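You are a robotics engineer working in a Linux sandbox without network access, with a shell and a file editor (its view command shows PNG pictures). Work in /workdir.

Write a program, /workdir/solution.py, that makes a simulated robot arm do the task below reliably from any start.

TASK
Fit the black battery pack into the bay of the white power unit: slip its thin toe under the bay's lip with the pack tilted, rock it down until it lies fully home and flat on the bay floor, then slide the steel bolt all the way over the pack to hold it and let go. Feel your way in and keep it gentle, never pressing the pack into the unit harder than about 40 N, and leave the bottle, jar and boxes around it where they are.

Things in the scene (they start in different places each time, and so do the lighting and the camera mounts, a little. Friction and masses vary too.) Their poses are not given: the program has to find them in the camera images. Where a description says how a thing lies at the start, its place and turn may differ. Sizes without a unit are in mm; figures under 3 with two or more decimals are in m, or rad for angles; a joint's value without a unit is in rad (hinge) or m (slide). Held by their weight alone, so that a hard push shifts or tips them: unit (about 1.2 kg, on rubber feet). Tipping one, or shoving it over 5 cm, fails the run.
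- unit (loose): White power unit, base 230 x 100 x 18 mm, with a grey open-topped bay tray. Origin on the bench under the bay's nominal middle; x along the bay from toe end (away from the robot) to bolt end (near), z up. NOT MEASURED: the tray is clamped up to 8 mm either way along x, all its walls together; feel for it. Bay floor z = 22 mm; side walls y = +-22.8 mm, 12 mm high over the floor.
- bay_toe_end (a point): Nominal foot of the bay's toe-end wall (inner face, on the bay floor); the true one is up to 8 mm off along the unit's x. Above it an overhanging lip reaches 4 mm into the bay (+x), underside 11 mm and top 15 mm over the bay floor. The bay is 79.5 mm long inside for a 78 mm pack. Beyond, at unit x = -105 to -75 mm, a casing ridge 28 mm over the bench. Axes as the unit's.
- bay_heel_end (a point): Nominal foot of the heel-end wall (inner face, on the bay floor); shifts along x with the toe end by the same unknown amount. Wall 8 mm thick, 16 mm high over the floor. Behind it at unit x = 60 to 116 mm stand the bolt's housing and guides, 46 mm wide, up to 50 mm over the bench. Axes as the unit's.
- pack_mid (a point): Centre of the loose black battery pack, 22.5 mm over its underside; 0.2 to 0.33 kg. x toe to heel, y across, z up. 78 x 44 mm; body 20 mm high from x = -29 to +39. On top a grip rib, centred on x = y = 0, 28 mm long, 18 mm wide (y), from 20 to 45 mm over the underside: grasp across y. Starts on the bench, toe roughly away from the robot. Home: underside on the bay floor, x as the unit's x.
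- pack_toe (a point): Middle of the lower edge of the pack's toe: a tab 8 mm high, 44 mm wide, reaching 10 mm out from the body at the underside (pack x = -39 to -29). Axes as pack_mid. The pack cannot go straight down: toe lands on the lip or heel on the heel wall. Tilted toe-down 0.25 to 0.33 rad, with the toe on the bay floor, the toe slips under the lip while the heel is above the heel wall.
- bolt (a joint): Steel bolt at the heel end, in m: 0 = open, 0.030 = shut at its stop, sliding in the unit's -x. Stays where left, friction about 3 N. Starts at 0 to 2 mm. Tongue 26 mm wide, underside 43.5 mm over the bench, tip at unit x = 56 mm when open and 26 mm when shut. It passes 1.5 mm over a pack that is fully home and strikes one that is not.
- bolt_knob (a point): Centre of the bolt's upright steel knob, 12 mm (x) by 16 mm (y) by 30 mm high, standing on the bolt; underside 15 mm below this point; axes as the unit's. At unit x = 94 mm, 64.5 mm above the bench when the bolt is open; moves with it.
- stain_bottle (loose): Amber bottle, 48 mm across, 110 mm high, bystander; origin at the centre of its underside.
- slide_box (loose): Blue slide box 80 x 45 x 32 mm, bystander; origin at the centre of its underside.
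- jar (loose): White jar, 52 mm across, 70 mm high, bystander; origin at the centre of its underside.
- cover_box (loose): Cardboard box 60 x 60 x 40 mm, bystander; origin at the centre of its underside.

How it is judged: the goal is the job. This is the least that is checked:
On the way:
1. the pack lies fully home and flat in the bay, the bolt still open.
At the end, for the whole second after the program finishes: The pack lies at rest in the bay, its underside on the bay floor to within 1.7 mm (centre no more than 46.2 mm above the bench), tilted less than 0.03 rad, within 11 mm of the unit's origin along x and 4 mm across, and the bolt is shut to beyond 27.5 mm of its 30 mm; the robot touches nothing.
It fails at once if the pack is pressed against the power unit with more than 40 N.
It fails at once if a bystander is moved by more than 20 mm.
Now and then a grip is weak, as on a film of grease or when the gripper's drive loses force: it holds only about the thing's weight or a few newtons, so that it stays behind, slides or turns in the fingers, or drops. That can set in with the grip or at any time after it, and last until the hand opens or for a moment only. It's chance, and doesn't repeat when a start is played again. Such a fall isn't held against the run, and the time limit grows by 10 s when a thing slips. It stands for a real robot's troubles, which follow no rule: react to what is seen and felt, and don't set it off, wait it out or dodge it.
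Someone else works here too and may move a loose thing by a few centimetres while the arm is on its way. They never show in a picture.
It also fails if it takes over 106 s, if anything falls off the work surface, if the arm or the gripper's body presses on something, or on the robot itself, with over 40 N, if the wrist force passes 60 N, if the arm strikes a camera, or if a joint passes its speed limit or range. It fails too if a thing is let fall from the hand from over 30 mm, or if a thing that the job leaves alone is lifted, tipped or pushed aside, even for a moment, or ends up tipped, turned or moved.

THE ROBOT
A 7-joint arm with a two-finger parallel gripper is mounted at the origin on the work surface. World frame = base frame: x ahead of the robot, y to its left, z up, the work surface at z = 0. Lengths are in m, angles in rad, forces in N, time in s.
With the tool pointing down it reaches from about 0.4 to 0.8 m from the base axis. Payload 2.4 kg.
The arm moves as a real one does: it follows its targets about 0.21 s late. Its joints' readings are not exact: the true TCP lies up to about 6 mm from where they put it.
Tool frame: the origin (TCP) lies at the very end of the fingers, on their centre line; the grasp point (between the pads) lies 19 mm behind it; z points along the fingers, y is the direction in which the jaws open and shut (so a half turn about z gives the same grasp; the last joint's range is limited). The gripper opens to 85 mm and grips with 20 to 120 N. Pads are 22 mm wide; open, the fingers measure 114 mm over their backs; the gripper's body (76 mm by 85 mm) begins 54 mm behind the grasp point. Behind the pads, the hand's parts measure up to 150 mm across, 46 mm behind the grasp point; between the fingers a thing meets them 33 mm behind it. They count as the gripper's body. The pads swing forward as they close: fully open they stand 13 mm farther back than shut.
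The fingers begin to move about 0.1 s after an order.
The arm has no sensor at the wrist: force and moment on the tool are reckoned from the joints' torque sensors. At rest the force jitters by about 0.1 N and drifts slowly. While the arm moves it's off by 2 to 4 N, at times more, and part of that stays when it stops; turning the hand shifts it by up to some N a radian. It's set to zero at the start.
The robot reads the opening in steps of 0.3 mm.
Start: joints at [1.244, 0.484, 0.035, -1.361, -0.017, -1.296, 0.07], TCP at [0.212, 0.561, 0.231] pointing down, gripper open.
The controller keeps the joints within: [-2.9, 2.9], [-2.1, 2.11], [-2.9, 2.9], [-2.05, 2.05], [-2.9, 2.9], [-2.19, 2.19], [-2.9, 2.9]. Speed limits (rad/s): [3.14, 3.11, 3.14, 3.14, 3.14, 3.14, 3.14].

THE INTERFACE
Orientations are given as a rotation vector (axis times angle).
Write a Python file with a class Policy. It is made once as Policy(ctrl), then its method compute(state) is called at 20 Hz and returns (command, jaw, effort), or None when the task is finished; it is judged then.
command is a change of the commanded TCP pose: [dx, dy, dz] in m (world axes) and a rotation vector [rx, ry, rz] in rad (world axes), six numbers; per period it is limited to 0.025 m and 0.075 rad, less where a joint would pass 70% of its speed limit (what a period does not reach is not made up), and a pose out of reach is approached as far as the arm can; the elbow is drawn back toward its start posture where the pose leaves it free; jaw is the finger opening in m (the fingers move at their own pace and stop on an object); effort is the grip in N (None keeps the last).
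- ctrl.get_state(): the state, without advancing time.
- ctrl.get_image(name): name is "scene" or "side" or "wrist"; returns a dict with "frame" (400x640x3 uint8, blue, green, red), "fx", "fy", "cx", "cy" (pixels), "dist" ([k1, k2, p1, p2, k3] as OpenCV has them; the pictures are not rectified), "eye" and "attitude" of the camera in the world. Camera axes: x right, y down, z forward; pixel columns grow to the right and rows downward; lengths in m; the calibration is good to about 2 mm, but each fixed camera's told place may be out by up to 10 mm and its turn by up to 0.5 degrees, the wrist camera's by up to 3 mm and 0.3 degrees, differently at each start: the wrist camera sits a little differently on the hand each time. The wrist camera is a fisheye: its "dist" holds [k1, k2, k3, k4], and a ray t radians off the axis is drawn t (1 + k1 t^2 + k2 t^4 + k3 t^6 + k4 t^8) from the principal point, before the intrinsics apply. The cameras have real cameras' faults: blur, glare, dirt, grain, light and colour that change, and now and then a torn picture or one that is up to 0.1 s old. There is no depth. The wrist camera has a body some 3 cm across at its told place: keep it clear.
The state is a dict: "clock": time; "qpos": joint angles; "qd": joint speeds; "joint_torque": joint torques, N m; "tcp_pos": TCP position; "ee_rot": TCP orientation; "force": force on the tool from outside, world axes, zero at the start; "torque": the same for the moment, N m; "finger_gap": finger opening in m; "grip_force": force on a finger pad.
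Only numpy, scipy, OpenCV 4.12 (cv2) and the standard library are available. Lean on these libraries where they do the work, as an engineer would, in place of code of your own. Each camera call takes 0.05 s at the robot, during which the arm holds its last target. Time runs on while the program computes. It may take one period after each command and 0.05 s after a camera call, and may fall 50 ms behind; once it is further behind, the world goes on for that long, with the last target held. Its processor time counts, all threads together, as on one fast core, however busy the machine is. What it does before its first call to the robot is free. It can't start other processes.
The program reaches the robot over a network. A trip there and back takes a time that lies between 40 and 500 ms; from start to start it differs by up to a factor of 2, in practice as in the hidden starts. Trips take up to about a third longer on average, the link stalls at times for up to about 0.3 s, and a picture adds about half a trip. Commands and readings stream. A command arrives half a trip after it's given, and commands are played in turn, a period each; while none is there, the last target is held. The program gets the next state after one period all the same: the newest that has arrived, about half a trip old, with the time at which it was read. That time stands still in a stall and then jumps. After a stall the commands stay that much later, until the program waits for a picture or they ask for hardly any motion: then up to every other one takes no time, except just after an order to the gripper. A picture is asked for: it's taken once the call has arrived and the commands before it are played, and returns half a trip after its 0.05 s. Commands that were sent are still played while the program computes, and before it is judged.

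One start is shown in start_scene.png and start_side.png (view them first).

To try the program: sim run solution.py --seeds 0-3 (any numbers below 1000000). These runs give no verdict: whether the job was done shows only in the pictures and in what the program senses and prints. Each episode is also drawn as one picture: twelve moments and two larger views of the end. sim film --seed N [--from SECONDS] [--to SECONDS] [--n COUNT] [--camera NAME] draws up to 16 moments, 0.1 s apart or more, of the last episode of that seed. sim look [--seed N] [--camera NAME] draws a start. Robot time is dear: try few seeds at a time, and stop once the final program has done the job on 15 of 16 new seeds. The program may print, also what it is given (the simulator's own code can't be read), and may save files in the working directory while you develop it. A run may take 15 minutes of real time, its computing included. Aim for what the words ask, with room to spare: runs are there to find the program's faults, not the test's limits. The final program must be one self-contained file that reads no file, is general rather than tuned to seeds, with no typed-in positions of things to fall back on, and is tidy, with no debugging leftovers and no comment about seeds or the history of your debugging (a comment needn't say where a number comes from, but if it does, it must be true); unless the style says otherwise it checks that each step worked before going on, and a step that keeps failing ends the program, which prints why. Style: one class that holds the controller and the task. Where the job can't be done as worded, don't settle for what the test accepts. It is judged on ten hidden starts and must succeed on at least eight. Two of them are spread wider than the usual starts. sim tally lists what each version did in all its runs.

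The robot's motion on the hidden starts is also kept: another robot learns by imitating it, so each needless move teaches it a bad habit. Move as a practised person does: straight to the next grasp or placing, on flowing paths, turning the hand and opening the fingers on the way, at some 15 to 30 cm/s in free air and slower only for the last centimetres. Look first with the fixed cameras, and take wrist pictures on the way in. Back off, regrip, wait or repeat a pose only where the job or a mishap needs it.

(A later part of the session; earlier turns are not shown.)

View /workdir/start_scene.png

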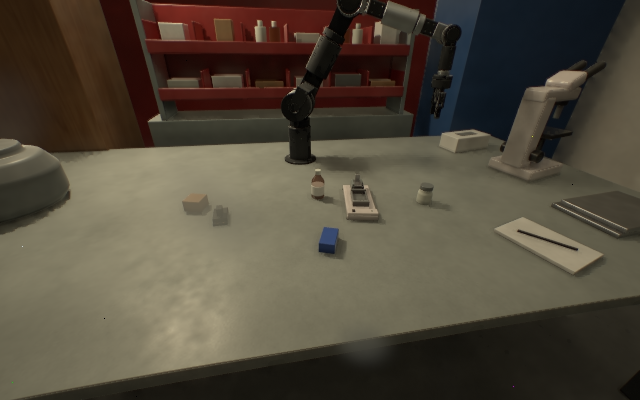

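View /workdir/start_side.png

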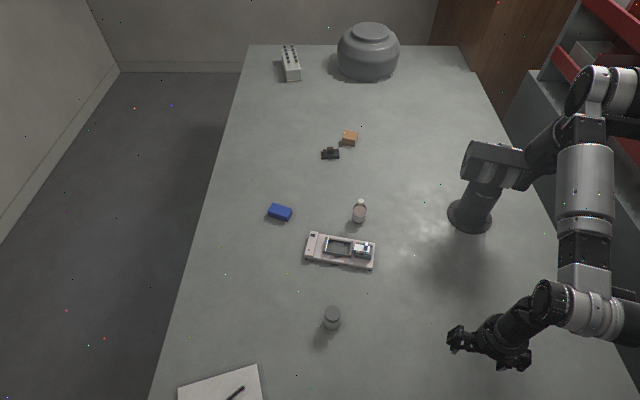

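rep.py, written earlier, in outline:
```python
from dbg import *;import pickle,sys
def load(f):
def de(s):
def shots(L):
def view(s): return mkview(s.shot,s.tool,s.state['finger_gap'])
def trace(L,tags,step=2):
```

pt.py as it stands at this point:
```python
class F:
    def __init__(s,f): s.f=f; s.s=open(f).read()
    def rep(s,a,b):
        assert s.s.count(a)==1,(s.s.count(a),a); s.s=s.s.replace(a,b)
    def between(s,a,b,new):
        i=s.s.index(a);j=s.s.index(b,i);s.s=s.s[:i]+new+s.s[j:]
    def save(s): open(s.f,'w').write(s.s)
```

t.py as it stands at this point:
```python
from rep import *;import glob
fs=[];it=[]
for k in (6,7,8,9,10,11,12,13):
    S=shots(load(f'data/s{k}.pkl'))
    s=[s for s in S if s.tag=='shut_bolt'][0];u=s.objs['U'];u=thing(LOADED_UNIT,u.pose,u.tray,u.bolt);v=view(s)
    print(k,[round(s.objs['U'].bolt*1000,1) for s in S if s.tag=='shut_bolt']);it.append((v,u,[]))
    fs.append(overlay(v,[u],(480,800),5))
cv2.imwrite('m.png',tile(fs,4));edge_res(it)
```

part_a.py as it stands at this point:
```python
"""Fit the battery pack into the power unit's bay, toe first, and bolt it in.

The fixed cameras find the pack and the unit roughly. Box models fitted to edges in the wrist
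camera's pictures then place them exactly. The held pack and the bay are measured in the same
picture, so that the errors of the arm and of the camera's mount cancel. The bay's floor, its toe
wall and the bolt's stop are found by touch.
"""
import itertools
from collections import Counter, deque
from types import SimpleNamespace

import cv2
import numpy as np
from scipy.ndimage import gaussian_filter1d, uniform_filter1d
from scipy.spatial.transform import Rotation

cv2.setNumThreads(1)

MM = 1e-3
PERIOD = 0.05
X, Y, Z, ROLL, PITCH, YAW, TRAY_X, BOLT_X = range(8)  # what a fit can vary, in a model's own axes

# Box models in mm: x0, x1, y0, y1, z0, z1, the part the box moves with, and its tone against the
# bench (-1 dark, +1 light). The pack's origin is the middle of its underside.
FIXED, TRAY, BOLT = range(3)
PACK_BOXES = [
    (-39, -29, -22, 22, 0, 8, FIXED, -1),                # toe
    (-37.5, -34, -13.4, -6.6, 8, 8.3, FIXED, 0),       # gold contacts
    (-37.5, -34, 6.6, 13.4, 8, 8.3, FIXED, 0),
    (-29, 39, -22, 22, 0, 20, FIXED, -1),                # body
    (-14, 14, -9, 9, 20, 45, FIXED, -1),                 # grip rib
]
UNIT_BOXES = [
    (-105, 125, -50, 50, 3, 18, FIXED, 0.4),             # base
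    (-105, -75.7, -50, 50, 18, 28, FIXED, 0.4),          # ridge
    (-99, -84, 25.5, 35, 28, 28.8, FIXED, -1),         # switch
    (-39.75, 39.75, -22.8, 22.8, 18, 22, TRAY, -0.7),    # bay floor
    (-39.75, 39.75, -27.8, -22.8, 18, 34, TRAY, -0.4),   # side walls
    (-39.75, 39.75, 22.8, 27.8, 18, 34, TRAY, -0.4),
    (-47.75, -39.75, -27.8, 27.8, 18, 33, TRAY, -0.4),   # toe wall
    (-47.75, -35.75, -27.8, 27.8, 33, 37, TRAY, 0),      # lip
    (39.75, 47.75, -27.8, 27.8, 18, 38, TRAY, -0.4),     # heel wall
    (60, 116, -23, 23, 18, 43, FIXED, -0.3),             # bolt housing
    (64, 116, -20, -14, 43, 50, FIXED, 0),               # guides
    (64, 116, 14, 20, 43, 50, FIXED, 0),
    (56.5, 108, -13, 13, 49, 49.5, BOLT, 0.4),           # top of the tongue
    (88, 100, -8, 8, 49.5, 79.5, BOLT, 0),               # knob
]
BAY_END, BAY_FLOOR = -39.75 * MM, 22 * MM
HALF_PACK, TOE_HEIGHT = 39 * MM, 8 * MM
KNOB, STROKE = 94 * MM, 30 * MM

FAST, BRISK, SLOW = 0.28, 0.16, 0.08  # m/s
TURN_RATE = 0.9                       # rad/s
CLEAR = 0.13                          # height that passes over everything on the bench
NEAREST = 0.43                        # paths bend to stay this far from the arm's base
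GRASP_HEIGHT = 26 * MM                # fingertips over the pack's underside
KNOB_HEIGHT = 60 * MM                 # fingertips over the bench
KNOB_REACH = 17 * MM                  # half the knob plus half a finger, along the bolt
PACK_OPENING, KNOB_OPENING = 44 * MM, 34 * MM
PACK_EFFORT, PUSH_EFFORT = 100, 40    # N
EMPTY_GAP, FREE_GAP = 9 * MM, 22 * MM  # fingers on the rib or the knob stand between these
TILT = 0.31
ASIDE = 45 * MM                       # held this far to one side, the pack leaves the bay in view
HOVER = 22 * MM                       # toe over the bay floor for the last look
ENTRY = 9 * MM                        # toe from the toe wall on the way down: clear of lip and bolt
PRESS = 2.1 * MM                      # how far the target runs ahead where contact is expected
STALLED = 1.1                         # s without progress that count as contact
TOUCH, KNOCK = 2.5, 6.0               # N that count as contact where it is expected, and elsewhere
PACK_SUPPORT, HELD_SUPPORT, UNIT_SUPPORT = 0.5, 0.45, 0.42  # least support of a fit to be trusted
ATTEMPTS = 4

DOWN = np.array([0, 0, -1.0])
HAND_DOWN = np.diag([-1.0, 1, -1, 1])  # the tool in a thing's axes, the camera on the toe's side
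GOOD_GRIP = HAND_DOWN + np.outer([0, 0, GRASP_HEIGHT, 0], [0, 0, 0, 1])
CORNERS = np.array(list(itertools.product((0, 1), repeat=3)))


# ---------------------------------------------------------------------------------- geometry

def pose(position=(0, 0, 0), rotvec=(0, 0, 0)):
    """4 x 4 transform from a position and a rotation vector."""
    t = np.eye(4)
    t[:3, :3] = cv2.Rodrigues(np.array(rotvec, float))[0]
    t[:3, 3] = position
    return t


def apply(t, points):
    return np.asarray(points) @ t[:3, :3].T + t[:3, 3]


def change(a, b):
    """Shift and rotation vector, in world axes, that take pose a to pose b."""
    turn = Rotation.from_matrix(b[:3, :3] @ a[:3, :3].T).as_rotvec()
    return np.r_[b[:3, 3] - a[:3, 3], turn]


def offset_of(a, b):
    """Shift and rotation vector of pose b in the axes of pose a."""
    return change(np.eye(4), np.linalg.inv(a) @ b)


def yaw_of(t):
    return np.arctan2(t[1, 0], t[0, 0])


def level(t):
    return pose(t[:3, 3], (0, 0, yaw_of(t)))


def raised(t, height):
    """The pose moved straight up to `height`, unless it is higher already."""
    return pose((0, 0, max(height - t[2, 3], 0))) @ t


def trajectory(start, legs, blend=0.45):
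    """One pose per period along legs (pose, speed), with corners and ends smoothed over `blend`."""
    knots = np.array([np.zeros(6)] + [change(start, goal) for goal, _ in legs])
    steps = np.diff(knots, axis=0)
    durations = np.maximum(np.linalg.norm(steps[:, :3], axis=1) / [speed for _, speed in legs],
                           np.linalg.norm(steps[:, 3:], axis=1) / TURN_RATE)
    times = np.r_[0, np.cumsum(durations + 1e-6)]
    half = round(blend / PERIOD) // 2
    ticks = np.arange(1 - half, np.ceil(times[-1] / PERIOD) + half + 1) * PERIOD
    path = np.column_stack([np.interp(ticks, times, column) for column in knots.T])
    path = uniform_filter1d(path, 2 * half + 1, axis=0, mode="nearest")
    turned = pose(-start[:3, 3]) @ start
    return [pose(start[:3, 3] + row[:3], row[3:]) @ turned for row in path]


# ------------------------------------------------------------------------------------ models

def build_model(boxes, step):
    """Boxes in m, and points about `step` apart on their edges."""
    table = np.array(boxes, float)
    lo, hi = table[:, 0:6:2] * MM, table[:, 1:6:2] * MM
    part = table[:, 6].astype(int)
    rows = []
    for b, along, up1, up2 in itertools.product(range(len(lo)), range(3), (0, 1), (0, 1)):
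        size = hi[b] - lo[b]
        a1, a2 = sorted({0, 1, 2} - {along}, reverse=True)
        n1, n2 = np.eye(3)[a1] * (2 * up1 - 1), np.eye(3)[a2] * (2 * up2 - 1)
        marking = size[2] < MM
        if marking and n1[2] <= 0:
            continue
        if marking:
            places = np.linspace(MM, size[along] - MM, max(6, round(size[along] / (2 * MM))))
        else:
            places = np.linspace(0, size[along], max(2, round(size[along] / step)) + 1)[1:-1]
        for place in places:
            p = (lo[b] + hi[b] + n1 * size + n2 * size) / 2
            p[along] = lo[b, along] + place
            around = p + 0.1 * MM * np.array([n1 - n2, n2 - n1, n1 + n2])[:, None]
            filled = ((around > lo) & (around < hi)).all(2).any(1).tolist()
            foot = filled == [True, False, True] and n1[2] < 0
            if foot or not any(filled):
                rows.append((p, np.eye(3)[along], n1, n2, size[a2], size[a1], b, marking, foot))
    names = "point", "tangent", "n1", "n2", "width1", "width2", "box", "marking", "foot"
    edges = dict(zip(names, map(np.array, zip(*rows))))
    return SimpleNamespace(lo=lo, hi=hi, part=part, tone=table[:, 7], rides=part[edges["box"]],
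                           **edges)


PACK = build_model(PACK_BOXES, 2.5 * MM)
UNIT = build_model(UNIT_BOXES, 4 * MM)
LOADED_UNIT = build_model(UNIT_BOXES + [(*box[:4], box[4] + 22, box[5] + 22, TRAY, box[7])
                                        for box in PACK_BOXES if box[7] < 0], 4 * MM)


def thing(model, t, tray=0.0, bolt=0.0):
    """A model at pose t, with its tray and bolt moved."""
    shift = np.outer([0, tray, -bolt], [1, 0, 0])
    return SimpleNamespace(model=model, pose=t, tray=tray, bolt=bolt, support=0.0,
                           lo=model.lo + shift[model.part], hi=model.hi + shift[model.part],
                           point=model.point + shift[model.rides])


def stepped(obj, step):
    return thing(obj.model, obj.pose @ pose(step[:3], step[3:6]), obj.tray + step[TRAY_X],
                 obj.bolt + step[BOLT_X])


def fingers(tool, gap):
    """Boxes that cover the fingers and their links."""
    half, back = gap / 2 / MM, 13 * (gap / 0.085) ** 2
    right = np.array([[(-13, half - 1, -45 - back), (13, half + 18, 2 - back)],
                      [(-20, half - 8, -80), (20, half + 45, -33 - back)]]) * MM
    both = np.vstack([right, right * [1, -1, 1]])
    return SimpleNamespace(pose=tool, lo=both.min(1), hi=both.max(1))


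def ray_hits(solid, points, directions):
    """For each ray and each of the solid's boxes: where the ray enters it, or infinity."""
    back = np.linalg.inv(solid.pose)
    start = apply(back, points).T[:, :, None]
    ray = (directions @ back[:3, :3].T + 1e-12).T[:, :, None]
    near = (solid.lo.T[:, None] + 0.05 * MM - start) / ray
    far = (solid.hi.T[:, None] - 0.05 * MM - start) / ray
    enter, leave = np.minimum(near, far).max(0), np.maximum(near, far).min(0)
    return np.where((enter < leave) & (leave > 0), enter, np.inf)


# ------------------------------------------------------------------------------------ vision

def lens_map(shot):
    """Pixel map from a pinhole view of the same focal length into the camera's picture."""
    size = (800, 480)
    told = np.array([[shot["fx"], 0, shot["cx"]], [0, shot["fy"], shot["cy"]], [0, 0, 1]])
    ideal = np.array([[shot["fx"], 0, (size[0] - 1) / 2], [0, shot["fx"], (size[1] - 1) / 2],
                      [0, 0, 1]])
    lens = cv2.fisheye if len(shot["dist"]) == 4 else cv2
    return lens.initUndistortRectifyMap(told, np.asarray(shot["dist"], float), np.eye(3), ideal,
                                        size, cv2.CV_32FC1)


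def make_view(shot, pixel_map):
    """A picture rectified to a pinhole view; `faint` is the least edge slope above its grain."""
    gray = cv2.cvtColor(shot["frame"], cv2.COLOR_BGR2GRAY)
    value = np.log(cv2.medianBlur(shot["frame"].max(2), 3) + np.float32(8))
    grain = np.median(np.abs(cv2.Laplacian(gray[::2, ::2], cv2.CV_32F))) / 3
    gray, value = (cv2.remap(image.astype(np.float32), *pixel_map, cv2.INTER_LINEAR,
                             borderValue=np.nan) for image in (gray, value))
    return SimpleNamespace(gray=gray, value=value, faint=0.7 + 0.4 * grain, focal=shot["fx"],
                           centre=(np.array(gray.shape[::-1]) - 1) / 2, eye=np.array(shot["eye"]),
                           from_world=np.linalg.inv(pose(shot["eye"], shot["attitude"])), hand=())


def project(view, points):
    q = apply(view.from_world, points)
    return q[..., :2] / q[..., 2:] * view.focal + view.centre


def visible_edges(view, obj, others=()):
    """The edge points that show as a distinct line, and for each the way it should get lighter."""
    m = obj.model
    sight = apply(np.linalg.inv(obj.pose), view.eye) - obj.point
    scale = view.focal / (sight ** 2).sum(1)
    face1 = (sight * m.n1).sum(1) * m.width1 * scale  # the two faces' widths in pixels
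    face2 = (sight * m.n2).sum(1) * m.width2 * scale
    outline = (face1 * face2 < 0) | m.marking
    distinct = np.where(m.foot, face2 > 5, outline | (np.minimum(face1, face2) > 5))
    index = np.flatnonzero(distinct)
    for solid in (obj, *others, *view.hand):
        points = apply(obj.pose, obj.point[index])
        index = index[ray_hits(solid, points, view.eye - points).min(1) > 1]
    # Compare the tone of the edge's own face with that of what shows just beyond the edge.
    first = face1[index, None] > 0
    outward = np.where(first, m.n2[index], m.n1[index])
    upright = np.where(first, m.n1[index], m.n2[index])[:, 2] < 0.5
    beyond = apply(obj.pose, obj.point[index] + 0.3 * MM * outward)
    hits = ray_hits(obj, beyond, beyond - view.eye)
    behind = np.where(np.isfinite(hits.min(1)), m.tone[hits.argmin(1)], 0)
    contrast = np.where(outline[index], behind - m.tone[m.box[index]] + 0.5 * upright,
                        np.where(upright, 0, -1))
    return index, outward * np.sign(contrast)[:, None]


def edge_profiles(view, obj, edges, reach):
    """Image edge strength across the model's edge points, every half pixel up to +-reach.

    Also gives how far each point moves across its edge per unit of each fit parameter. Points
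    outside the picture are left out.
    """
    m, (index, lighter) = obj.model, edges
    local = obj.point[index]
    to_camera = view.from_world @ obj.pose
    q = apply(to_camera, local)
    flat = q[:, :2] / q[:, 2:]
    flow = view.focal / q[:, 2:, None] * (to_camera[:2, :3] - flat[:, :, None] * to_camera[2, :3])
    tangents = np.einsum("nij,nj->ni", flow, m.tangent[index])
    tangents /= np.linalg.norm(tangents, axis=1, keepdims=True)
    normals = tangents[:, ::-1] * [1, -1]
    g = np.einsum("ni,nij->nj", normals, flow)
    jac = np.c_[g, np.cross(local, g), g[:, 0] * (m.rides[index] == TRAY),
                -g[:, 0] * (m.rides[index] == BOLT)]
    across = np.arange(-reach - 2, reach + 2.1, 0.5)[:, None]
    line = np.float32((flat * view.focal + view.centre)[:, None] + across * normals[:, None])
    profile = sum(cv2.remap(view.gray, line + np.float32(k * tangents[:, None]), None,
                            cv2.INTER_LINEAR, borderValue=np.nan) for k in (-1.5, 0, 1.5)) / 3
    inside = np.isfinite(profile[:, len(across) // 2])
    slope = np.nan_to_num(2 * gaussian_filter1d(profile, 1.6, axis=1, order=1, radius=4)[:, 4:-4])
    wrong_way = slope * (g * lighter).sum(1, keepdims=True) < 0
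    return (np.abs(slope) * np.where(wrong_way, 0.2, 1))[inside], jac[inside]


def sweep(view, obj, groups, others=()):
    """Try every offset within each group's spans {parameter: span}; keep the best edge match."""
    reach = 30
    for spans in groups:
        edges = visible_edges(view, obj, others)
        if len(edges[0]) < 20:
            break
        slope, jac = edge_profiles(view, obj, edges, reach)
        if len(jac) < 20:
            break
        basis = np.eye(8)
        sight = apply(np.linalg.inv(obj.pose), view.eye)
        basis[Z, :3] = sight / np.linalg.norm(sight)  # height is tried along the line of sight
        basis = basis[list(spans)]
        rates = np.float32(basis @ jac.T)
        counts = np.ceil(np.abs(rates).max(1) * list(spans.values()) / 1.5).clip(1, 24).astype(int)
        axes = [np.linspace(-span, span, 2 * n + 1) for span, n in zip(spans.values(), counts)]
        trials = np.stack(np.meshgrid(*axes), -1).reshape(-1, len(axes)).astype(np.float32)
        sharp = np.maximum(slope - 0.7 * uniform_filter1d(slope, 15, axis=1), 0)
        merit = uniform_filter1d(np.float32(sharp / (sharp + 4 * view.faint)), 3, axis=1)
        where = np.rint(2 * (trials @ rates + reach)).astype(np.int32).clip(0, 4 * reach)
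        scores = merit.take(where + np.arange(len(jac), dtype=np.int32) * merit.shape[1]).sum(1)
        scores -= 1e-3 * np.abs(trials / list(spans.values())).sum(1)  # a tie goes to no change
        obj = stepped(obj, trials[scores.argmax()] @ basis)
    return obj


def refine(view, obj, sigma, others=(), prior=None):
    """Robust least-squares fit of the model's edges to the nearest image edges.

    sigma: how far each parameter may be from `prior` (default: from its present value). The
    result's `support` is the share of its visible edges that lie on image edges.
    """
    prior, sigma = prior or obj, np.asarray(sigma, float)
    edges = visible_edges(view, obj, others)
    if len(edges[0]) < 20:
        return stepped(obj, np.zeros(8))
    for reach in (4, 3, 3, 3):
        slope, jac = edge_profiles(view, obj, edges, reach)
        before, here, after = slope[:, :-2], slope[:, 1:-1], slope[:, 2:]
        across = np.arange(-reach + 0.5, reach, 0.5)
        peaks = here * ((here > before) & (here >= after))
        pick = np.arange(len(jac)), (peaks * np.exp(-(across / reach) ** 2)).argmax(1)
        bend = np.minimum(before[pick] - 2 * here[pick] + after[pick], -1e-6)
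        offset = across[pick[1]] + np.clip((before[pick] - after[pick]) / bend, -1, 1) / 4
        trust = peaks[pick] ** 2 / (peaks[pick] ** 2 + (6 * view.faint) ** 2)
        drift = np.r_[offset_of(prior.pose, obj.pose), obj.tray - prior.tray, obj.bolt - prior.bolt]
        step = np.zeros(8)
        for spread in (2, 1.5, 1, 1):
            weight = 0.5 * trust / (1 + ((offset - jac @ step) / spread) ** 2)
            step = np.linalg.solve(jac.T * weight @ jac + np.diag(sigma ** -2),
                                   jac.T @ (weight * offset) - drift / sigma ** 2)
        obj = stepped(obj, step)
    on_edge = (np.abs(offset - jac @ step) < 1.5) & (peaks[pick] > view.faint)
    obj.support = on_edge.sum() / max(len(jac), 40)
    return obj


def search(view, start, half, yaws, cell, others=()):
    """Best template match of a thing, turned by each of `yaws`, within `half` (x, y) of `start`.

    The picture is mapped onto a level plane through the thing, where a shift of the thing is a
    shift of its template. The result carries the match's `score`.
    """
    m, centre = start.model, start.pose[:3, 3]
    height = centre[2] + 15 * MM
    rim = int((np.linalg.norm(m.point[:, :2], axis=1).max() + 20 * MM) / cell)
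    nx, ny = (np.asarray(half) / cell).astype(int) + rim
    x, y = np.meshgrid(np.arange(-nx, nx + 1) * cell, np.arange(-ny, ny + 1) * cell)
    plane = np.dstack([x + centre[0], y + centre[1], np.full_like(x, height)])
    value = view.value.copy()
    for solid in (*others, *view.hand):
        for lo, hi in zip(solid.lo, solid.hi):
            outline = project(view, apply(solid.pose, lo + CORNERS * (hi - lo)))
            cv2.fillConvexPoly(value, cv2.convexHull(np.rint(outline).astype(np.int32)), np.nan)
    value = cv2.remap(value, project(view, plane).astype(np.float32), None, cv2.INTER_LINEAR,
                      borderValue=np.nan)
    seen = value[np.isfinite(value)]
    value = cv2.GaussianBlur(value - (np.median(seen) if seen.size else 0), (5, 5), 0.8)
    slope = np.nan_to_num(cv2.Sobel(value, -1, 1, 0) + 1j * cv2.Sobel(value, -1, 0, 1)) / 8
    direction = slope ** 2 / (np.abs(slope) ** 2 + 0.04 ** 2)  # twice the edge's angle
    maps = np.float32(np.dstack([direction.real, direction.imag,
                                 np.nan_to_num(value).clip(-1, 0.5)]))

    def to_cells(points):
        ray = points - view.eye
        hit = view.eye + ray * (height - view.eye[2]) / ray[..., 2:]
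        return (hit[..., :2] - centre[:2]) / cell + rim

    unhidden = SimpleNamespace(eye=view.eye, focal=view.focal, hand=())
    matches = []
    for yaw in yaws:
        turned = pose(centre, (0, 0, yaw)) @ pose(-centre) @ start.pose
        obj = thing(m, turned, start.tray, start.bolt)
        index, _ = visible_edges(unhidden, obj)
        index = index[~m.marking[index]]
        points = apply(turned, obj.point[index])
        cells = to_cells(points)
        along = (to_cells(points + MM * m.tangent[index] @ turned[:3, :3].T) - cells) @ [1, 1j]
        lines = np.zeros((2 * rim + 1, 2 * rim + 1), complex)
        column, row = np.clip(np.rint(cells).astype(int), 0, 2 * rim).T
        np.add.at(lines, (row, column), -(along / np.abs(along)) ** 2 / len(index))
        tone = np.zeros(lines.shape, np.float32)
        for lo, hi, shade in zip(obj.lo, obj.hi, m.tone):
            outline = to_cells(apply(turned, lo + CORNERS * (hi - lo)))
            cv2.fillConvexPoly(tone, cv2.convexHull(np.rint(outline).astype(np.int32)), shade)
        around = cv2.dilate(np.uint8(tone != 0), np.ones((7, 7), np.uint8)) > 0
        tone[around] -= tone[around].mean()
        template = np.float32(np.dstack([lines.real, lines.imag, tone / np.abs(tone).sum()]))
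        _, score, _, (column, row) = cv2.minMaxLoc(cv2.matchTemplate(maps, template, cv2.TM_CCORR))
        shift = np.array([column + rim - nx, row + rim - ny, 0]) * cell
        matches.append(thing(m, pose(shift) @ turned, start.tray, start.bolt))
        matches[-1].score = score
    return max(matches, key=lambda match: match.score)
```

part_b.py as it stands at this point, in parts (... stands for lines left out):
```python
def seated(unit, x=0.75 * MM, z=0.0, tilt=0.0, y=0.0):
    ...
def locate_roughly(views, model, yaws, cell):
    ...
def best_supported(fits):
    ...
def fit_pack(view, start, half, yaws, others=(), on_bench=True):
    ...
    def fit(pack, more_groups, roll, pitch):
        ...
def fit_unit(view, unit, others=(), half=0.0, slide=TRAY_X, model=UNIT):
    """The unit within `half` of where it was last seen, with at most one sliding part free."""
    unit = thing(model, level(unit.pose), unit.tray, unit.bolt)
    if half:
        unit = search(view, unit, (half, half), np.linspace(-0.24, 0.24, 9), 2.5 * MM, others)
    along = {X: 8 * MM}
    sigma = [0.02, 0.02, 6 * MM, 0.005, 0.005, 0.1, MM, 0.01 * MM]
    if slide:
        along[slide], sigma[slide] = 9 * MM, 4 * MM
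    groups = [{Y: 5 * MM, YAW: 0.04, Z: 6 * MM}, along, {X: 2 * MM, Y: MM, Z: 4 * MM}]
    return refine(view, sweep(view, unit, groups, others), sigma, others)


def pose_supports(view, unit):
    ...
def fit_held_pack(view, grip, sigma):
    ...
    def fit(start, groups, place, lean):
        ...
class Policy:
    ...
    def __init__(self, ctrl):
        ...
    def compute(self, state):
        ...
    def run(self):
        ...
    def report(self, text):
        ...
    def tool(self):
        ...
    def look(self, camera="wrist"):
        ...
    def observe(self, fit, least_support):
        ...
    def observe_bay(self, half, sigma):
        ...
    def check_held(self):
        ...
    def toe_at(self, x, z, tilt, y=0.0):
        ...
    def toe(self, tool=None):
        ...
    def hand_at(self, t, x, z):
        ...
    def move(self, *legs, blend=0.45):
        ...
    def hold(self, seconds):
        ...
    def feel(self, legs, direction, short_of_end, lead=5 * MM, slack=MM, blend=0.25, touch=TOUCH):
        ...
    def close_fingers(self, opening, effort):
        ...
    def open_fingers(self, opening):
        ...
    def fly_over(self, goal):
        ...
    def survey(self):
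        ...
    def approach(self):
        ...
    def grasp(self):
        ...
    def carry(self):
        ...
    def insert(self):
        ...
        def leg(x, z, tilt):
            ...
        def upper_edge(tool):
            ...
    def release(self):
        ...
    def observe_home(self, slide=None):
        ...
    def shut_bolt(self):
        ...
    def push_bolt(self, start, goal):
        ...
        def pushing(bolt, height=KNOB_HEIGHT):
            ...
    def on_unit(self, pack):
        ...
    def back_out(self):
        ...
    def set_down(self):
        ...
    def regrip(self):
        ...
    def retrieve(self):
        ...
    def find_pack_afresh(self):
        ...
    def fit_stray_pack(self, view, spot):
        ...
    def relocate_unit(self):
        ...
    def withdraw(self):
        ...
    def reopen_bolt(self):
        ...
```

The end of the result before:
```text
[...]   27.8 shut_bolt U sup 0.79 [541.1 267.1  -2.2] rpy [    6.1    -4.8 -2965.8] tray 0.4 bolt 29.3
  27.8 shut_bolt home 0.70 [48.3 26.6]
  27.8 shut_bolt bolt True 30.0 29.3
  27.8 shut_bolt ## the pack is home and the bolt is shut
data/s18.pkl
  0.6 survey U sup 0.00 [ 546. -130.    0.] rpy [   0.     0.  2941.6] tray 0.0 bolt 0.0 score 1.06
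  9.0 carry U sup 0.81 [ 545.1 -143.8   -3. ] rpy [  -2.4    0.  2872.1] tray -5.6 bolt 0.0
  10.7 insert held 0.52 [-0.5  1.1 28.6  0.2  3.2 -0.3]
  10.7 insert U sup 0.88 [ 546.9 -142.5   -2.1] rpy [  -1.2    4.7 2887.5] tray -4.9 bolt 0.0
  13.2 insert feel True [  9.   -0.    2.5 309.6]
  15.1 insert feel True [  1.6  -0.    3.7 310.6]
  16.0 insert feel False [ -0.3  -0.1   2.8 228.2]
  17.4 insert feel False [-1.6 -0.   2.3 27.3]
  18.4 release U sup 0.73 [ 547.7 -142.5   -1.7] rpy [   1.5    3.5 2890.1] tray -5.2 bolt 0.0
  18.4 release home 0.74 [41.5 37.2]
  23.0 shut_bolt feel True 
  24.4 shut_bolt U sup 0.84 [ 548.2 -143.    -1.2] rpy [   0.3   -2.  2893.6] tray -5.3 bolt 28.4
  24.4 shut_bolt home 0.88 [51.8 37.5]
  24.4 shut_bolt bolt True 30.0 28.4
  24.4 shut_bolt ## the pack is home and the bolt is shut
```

```bash
cd /workdir; cat > t.py <<'E'
from rep import *;import glob
fs=[]
for k,tags in ((10,['carry']),(24,['carry','insert']),(18,['insert'])):
    for s in [s for s in shots(load(f'data/s{k}.pkl')) if s.tag in tags][:2]:
        v=view(s);fs.append(overlay(v,list(s.objs.values()),(480,640),15))
cv2.imwrite('m.png',tile(fs,4))
E
python3 t.py; python3 rep.py t data/s24.pkl insert,release 2 | sed -n 30,92p; sim film --seed 16 --from 19 --to 24 --n 6 --camera side;  sim film --seed 45 --from 6 --to 11 --n 12 --camera scene
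```

View /workdir/m.png

```text
insert 12.82 [10.8 -0.8 -1.5 31. ] [10.7 -0.8  0.4 30.9] [-1.4  0.8 -0.2] 15.9 98
insert 12.92 [10.8 -0.8 -1.5 31. ] [10.7 -0.8  0.3 30.9] [-1.2  0.8 -0.3] 15.9 98
insert 12.92 [10.8 -0.8 -1.5 31. ] [10.7 -0.8  0.3 30.9] [-1.2  0.8 -0.3] 15.9 98
insert 13.16 [10.8 -0.8 -2.5 31. ] [10.7 -0.8 -0.5 30.9] [-0.6  0.9  0.1] 15.9 98
insert 13.25 [10.8 -0.8 -2.5 31. ] [10.7 -0.8 -0.7 30.9] [-0.8  0.8  0.4] 15.9 98
insert 13.35 [10.8 -0.8 -2.5 31. ] [10.7 -0.8 -0.8 30.9] [-0.9  1.   0.4] 15.9 98
insert 13.47 [10.8 -0.8 -3.  31. ] [10.7 -0.8 -0.9 30.9] [-0.6  0.8  0.4] 15.9 98
insert 13.56 [10.8 -0.8 -3.  31. ] [10.6 -0.8 -1.1 30.9] [-0.4  0.7 -0.2] 15.9 98
insert 13.66 [10.8 -0.8 -3.5 31. ] [10.7 -0.8 -1.5 30.9] [-0.6  1.  -0.1] 15.9 98
insert 13.72 [10.8 -0.8 -3.5 31. ] [10.7 -0.8 -1.7 30.9] [-0.8  1.1 -0.3] 15.9 98
insert 13.82 [10.8 -0.8 -3.5 31. ] [10.7 -0.8 -1.8 30.9] [-0.8  1.1  0.4] 15.9 98
insert 13.93 [10.8 -0.8 -4.  31. ] [10.7 -0.8 -2.1 30.9] [-0.4  1.1  0.6] 15.9 98
insert 14.06 [10.8 -0.8 -4.5 31. ] [10.7 -0.8 -2.6 30.9] [-1.   0.5  1.1] 15.9 98
insert 14.13 [10.8 -0.8 -4.5 31. ] [10.7 -0.8 -2.6 30.9] [-0.8  0.3  1.9] 15.9 98
insert 14.23 [10.8 -0.8 -4.5 31. ] [10.8 -0.8 -2.7 30.9] [-0.5  0.1  3.1] 15.9 98
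insert 14.35 [10.8 -0.8 -3.2 31. ] [10.8 -0.8 -2.8 30.9] [-0.2 -0.5  6.1] 15.9 98
insert 14.46 [10.8 -0.8 -2.1 31. ] [10.8 -0.8 -2.9 30.9] [ 0.3 -1.1  9.3] 15.9 99
insert 14.55 [10.6 -0.8 -2.1 31. ] [10.8 -0.8 -2.9 30.9] [ 0.4 -1.1 10.3] 15.9 99
insert 14.66 [10.  -0.8 -2.1 31. ] [10.8 -0.8 -2.9 31. ] [ 0.7 -1.2 10.9] 15.9 99
insert 14.77 [ 9.2 -0.8 -2.1 31. ] [10.9 -0.8 -2.9 31. ] [ 0.  -1.1 10.4] 15.9 99
insert 14.86 [ 8.4 -0.8 -2.1 31. ] [10.8 -0.8 -2.9 31. ] [-0.5 -0.8  8.5] 15.9 99
insert 14.95 [ 7.6 -0.8 -2.1 31. ] [10.9 -0.8 -2.9 31. ] [-1.1 -0.7  8.3] 15.9 99
insert 15.03 [ 6.8 -0.9 -2.1 31. ] [10.8 -0.8 -2.8 31. ] [-1.2 -0.3  6.4] 15.9 99
insert 15.17 [ 6.  -0.9 -2.1 31. ] [ 9.5 -1.  -2.3 30.9] [-2.  -0.7  0.3] 15.9 98
insert 15.26 [ 5.2 -0.9 -2.1 31. ] [ 8.6 -1.  -1.9 30.9] [-2.  -0.9  0.7] 15.9 98
insert 15.36 [ 4.4 -0.9 -2.1 31. ] [ 7.7 -0.9 -1.7 30.9] [-0.9  0.3  0.2] 15.9 98
insert 15.46 [ 3.6 -0.9 -2.1 31. ] [ 6.9 -0.9 -1.6 30.9] [-0.8 -0.2 -0. ] 15.9 98
insert 15.53 [ 2.8 -0.9 -2.1 31. ] [ 6.2 -0.9 -1.6 30.9] [-0.8 -0.1  0. ] 15.9 98
insert 15.67 [ 2.8 -0.9 -2.1 31. ] [ 5.7 -0.9 -1.5 31. ] [ 0.6 -0.2  0.3] 15.9 98
insert 15.74 [ 2.8 -0.9 -2.1 31. ] [ 5.6 -0.9 -1.6 31.1] [2.  0.2 0.5] 15.9 98
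insert 15.87 [ 2.8 -0.9 -2.1 31. ] [ 5.2 -0.9 -1.6 31.3] [3.9 0.4 0.7] 15.9 98
insert 15.95 [ 2.8 -0.9 -2.2 30.1] [ 4.3 -0.8 -1.6 31.2] [3.1 0.5 0.3] 15.9 98
insert 16.06 [ 2.6 -0.9 -2.2 28.2] [ 3.7 -0.9 -1.6 31.1] [ 2.9  0.6 -0.2] 15.9 98
insert 16.16 [ 2.5 -0.9 -2.3 26.4] [ 3.5 -0.9 -1.6 31.1] [3.3 0.8 0. ] 15.9 98
insert 16.23 [ 2.3 -0.9 -2.3 24.5] [ 2.7 -0.8 -1.7 30.8] [3.8 0.7 1.4] 15.9 98
insert 16.36 [ 2.2 -0.9 -2.4 22.7] [ 1.5 -0.9 -2.3 29.5] [ 2.3  1.3 -0.5] 15.9 98
insert 16.44 [ 2.  -0.9 -2.5 21. ] [ 1.4 -1.5 -2.3 28.2] [ 1.5  0.1 -1. ] 15.9 98
insert 16.56 [ 1.9 -0.9 -2.6 19.2] [ 1.2 -1.2 -1.8 26.2] [-0.1  0.4 -0.2] 15.9 98
insert 16.62 [ 1.8 -0.9 -2.7 17.4] [ 1.1 -0.7 -1.5 24.9] [-0.6  0.2 -0.6] 15.9 98
insert 16.76 [ 1.7 -0.9 -2.7 16.2] [ 1.3 -0.5 -1.5 22.6] [-0.4  0.3  0.4] 15.9 98
insert 16.84 [ 1.6 -0.9 -2.7 15.7] [ 1.5 -0.6 -1.6 21.2] [-1.  -0.3 -0. ] 15.9 98
insert 16.95 [ 1.5 -0.9 -2.8 14.2] [ 1.5 -0.8 -1.8 19.4] [-1.  -0.5  0.5] 15.9 98
insert 17.06 [ 1.3 -0.9 -2.9 12.4] [ 1.6 -0.9 -1.9 17.7] [-1.1  0.   0.5] 15.9 98
insert 17.16 [ 1.1 -0.9 -3.  10.7] [ 1.4 -0.9 -1.8 16.6] [-1.9 -0.3 -0.1] 15.9 98
insert 17.26 [ 1.  -0.9 -3.1  9. ] [ 1.1 -1.  -2.1 15.4] [-1.   0.2 -0.4] 15.9 98
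insert 17.36 [ 0.9 -0.9 -3.3  7.5] [ 0.9 -1.1 -2.3 14. ] [-1.   0.8 -0.2] 15.9 98
insert 17.43 [ 0.9 -0.9 -3.4  6. ] [ 0.8 -1.  -2.3 12.9] [-1.9  0.8 -0.3] 15.9 98
insert 17.56 [ 0.8 -1.  -3.6  4.4] [ 0.5 -1.  -2.2 10.6] [-2.7 -0.5  0.2] 15.9 98
insert 17.66 [ 0.8 -1.  -3.7  2.9] [ 0.2 -1.  -2.2  9. ] [-2.9 -0.4 -0.1] 15.9 98
insert 17.76 [ 0.7 -1.  -3.8  1.4] [ 0.1 -1.  -2.3  7.4] [-3.9 -0.7  0.4] 15.9 98
insert 17.85 [ 0.7 -1.  -3.9  0.2] [-0.1 -1.  -2.4  6. ] [-4.3 -0.3  2.3] 15.9 98
insert 17.94 [ 0.7 -1.  -3.9  0. ] [-0.2 -1.  -2.4  4.6] [-4.8  0.5  2.8] 15.9 98
insert 18.06 [ 0.7 -1.  -3.9  0. ] [-0.3 -1.  -2.5  2.8] [-4.6 -0.9  5.2] 15.9 98
release 18.16 [ 0.7 -1.  -3.9  0. ] [-0.4 -1.  -2.5  1.4] [-5.8 -0.5  5.4] 15.9 99
release 18.26 [ 0.7 -1.  -3.9  0. ] [-0.5 -0.9 -2.4  0.4] [-6.  -0.9  5.6] 15.9 99
release 18.37 [ 0.7 -1.  -3.9  0. ] [-0.5 -0.9 -2.4 -0.1] [-5.9 -0.9  6. ] 15.9 99
release 18.46 [ 0.7 -1.  -3.9  0. ] [ 0.4 -1.  -2.8 -0. ] [ 0.2 -0.4  2.1] 20.7 0
release 18.56 [ 1.3 -1.  -1.6 -0.1] [ 2.5 -0.8 -3.7  0.3] [-0.9 -1.1  2.7] 35.4 0
release 18.66 [ 2.8 -1.1  3.8 -0.2] [ 2.5 -0.9 -3.6  0.3] [-1.6 -1.   2.6] 44.0 0
release 18.76 [ 5.  -1.2 11.4 -0.4] [ 2.1 -1.  -3.6  0.2] [-1.9 -0.4  2.7] 44.0 0
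release 18.86 [ 6.4 -1.3 16.5 -0.5] [ 2.1 -1.1 -3.4  0.1] [-1.8 -0.1  2.9] 44.0 0
release 18.97 [ 6.9 -1.4 18.4 -0.6] [ 2.1 -1.1 -0.2 -0.1] [-1.1 -0.2  1.9] 44.0 0
picture: /workdir/pics/part_2_16.png
picture: /workdir/pics/part_3_45.png
```

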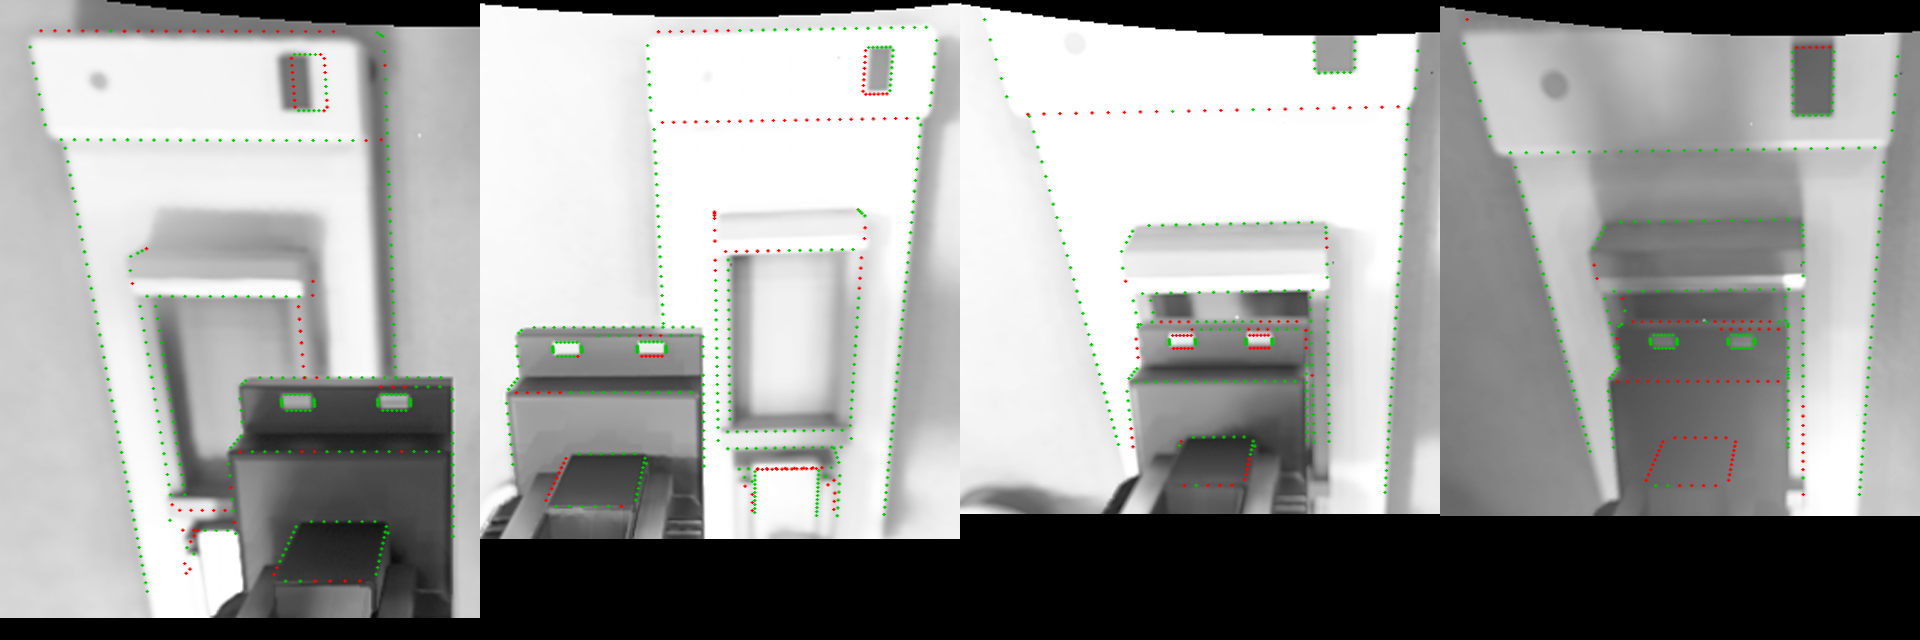

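View /workdir/pics/part_2_16.png

View /workdir/pics/part_3_45.png

```bash
cd /workdir; cat > t.py <<'E'
from rep import *;import glob
for f in sorted(glob.glob('data/s*.pkl')):
    L=load(f);T=[r for r in L if r[0]=='tick' and r[1]=='shut_bolt'];
    if not T: continue
    U=level(T[0][6][0]);x=np.array([offset_of(U,pose(r[2]['tcp_pos']))[0]*1000 for r in T]);F=np.array([r[2]['force']@U[:3,:3] for r in T]);g=np.array([r[2]['finger_gap'] for r in T])
    n=np.argmax((x<70)&(np.arange(len(x))>np.argmax(x>110))) or len(x);x,F,g=x[:n],F[:n],g[:n]
    free=(x>113)&(g<.01);mid=(x<104)&(x>86)&(g<.01)
    S=shots(L);u=[[s.objs['U'].pose for s in S if s.tag==t][0] for t in('insert','release','shut_bolt')]
    if mid.any(): print(f,'friction',F[mid].mean(0)-F[free].mean(0),'peak %.1f'%(F[g<.01,0].max()-F[free,0].mean()),'unit shift: insert %.1f bolt %.1f'%(-offset_of(u[0],u[1])[0]*1000,-offset_of(u[1],u[2])[0]*1000))
E
python3 t.py
```

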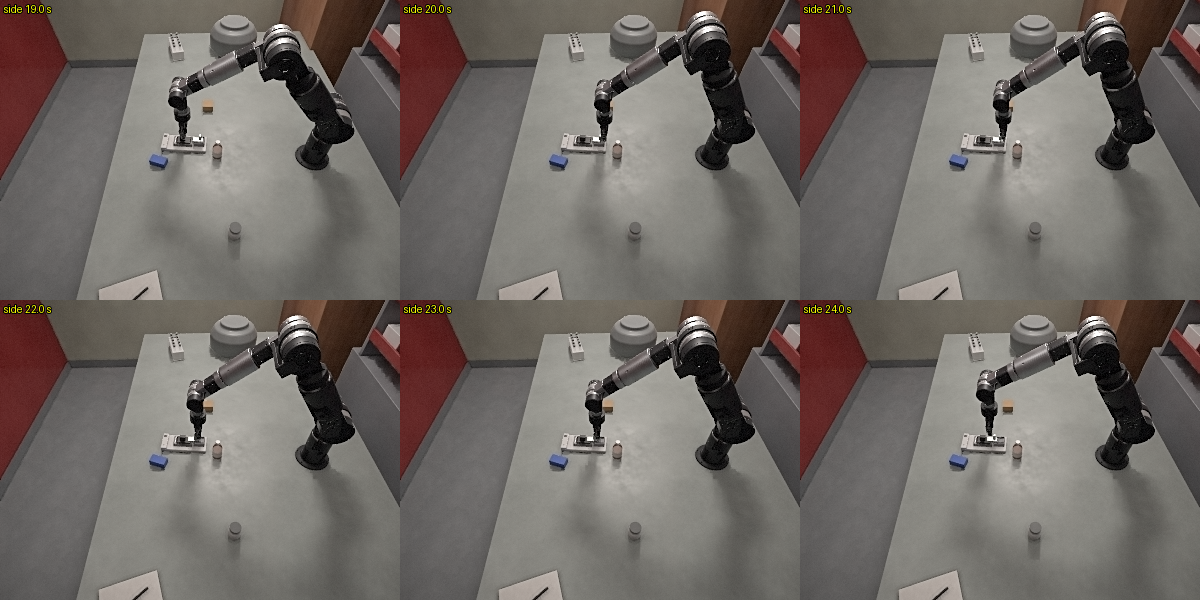

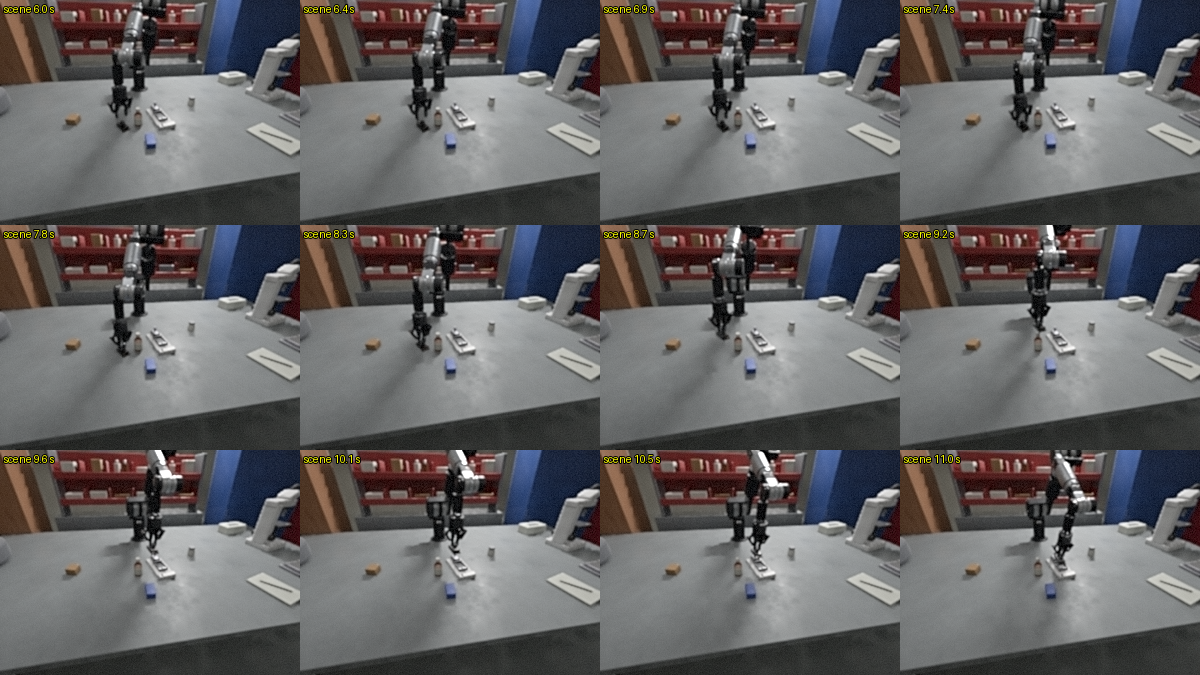

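```text
data/s10.pkl friction [ 3.8 -1.9  2.9] peak 7.3 unit shift: insert 2.8 bolt -0.6
data/s11.pkl friction [2.5 2.6 2.9] peak 10.7 unit shift: insert 1.3 bolt 0.8
data/s12.pkl friction [3.6 1.  3.8] peak 7.8 unit shift: insert 0.8 bolt 0.0
data/s13.pkl friction [4.  2.  2.1] peak 9.7 unit shift: insert 1.9 bolt -0.0
data/s16.pkl friction [4.1 0.  2.8] peak 8.9 unit shift: insert 2.4 bolt 0.1
data/s18.pkl friction [ 4.2 -1.   3. ] peak 8.8 unit shift: insert 0.8 bolt 0.6
data/s24.pkl friction [ 3.3 -1.   3.5] peak 7.9 unit shift: insert 5.1 bolt 1.8
data/s4.pkl friction [ 4.1 -0.5  2.8] peak 10.9 unit shift: insert 1.4 bolt 1.2
data/s43.pkl friction [3.5 0.1 3.2] peak 9.6 unit shift: insert 1.4 bolt 0.8
data/s45.pkl friction [ 4.5 -1.7  2.3] peak 9.1 unit shift: insert 2.6 bolt 1.0
data/s5.pkl friction [nan nan nan] peak nan unit shift: insert -0.9 bolt 2.0
data/s6.pkl friction [ 2.6 -1.6  2.9] peak 9.1 unit shift: insert 0.5 bolt 0.1
data/s7.pkl friction [4.  1.2 2.7] peak 10.7 unit shift: insert 1.7 bolt 0.7
data/s8.pkl friction [ 3.  -2.2  2.9] peak 6.7 unit shift: insert 2.1 bolt 0.7
data/s9.pkl friction [3.4 1.4 3.3] peak 6.9 unit shift: insert 1.5 bolt 1.2
/workdir/t.py:9: RuntimeWarning: Mean of empty slice.
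  if mid.any(): print(f,'friction',F[mid].mean(0)-F[free].mean(0),'peak %.1f'%(F[g<.01,0].max()-F[free,0].mean()),'unit shift: insert %.1f bolt %.1f'%(-offset_of(u[0],u[1])[0]*1000,-offset_of(u[1],u[2])[0]*1000))
numpy/_core/_methods.py:136: RuntimeWarning: invalid value encountered in divide
  ret = um.true_divide(
numpy/_core/_methods.py:144: RuntimeWarning: invalid value encountered in scalar divide
  ret = ret.dtype.type(ret / rcount)
```

```bash
cd /workdir; cat > treg.py <<'E'
from rep import *;import glob
exec(open('part_b.py').read())
rng=np.random.default_rng(1);E1=[];E2=[];EP=[];bad=0
for f in sorted(glob.glob('data/s*.pkl')):
    S=shots(load(f));c=[s for s in S if s.tag=='carry'];h=[s for s in S if s.tag=='insert'];g=[s for s in S if s.tag in('approach','grasp') and 'P' in s.objs]
    if not c or not h:continue
    ref=h[0].objs['U'];bay=lambda u:u.pose@pose((u.tray,0,.022))
    for s,half,E in ((c[0],.07,E1),(h[0],0,E2)):
        v=view(s)
        for j in range(4):
            r=.03 if half else .004
            t=level(ref.pose)@pose((*rng.uniform(-r,r,2),0 if half else rng.uniform(-.003,.003)),(0,0,rng.uniform(-.1,.1)*(1 if half else .25)))
            if half:t[2,3]=g[-1].objs['P'].pose[2,3]
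            u=fit_unit(v,thing(UNIT,t,0 if half else ref.tray+rng.uniform(-.003,.003)),[s.objs['P']],half)
            e=np.r_[offset_of(bay(ref),bay(u))[[0,1,2,5]]*1000,u.support*100];E.append(e)
            if np.abs(e[:3]).max()>(5 if half else 1):print(f,s.tag,e)
    ref=g[1].objs['P']
    for s in g[:2]:
        v=view(s)
        for j in range(3):
            t=level(ref.pose)@pose((*rng.uniform(-.04,.04,2),0),(0,0,rng.uniform(-.3,.3)));t[2,3]=0
            p=fit_pack(v,t,.08,np.linspace(-.6,.6,9));e=np.r_[offset_of(ref.pose,p.pose)[[0,1,2,5]]*1000,p.support*100];EP.append(e)
            if np.abs(e[:3]).max()>5:print(f,s.tag,e)
for E in(E1,E2,EP):E=np.array(E);print(E.mean(0),E.std(0),'min sup',E[:,4].min())
E
OMP_NUM_THREADS=1 python3 treg.py; cat > patch.py <<'E'
from pt import F
a=F('part_a.py')
a.rep("    return (np.abs(slope) * np.where(wrong_way, 0.2, 1))[inside], jac[inside]","""    strength = np.abs(slope)
    discounted = strength / (5 + strength / (2 * view.faint))
    return np.where(wrong_way, discounted, strength)[inside], jac[inside]""")
a.save()
b=F('part_b.py')
b.rep("groups = [{Y: 5 * MM, YAW: 0.04, Z: 6 * MM}, along","groups = [{Y: 7 * MM, YAW: 0.04, Z: 5 * MM}, along")
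b.save()
E
python3 patch.py; echo; OMP_NUM_THREADS=1 python3 treg.py
```

```text
data/s5.pkl insert [ 2.5  0.   0.1 -0.1 87.8]
data/s5.pkl insert [ 2.3  0.   0.1 -0.2 88.9]
data/s5.pkl insert [ 2.3  0.   0.1 -0.1 88.8]
data/s8.pkl approach [ -2.    2.2   5.2 -12.5  60.3]
[-0.1 -0.3 -1.  -1.1 81.2] [ 0.7  1.5  1.5 17.7  5.7] min sup 65.74074074074075
[ 0.1  0.   0.  -0.  89.1] [0.5 0.  0.  0.3 3.4] min sup 82.01058201058201
[-0.4  0.3  0.9 -4.8 83.9] [0.7 0.5 1.4 7.5 8.8] min sup 52.58215962441315

data/s5.pkl insert [ 2.5  0.   0.1 -0.1 86.7]
data/s5.pkl insert [ 2.5  0.   0.1 -0.1 86.8]
data/s5.pkl insert [ 2.3  0.   0.1 -0.2 88.4]
data/s5.pkl insert [ 2.3  0.   0.1 -0.1 87.8]
data/s8.pkl approach [ -2.    2.2   5.2 -12.4  56.5]
[-0.2 -0.3 -0.9 -1.  79.2] [ 0.7  1.4  1.5 17.8  5.8] min sup 67.80626780626781
[ 0.2  0.   0.  -0.  88.8] [0.6 0.  0.  0.3 3.3] min sup 82.01058201058201
[-0.4  0.3  0.9 -4.8 83.4] [0.6 0.5 1.4 7.5 9.2] min sup 48.372093023255815
```

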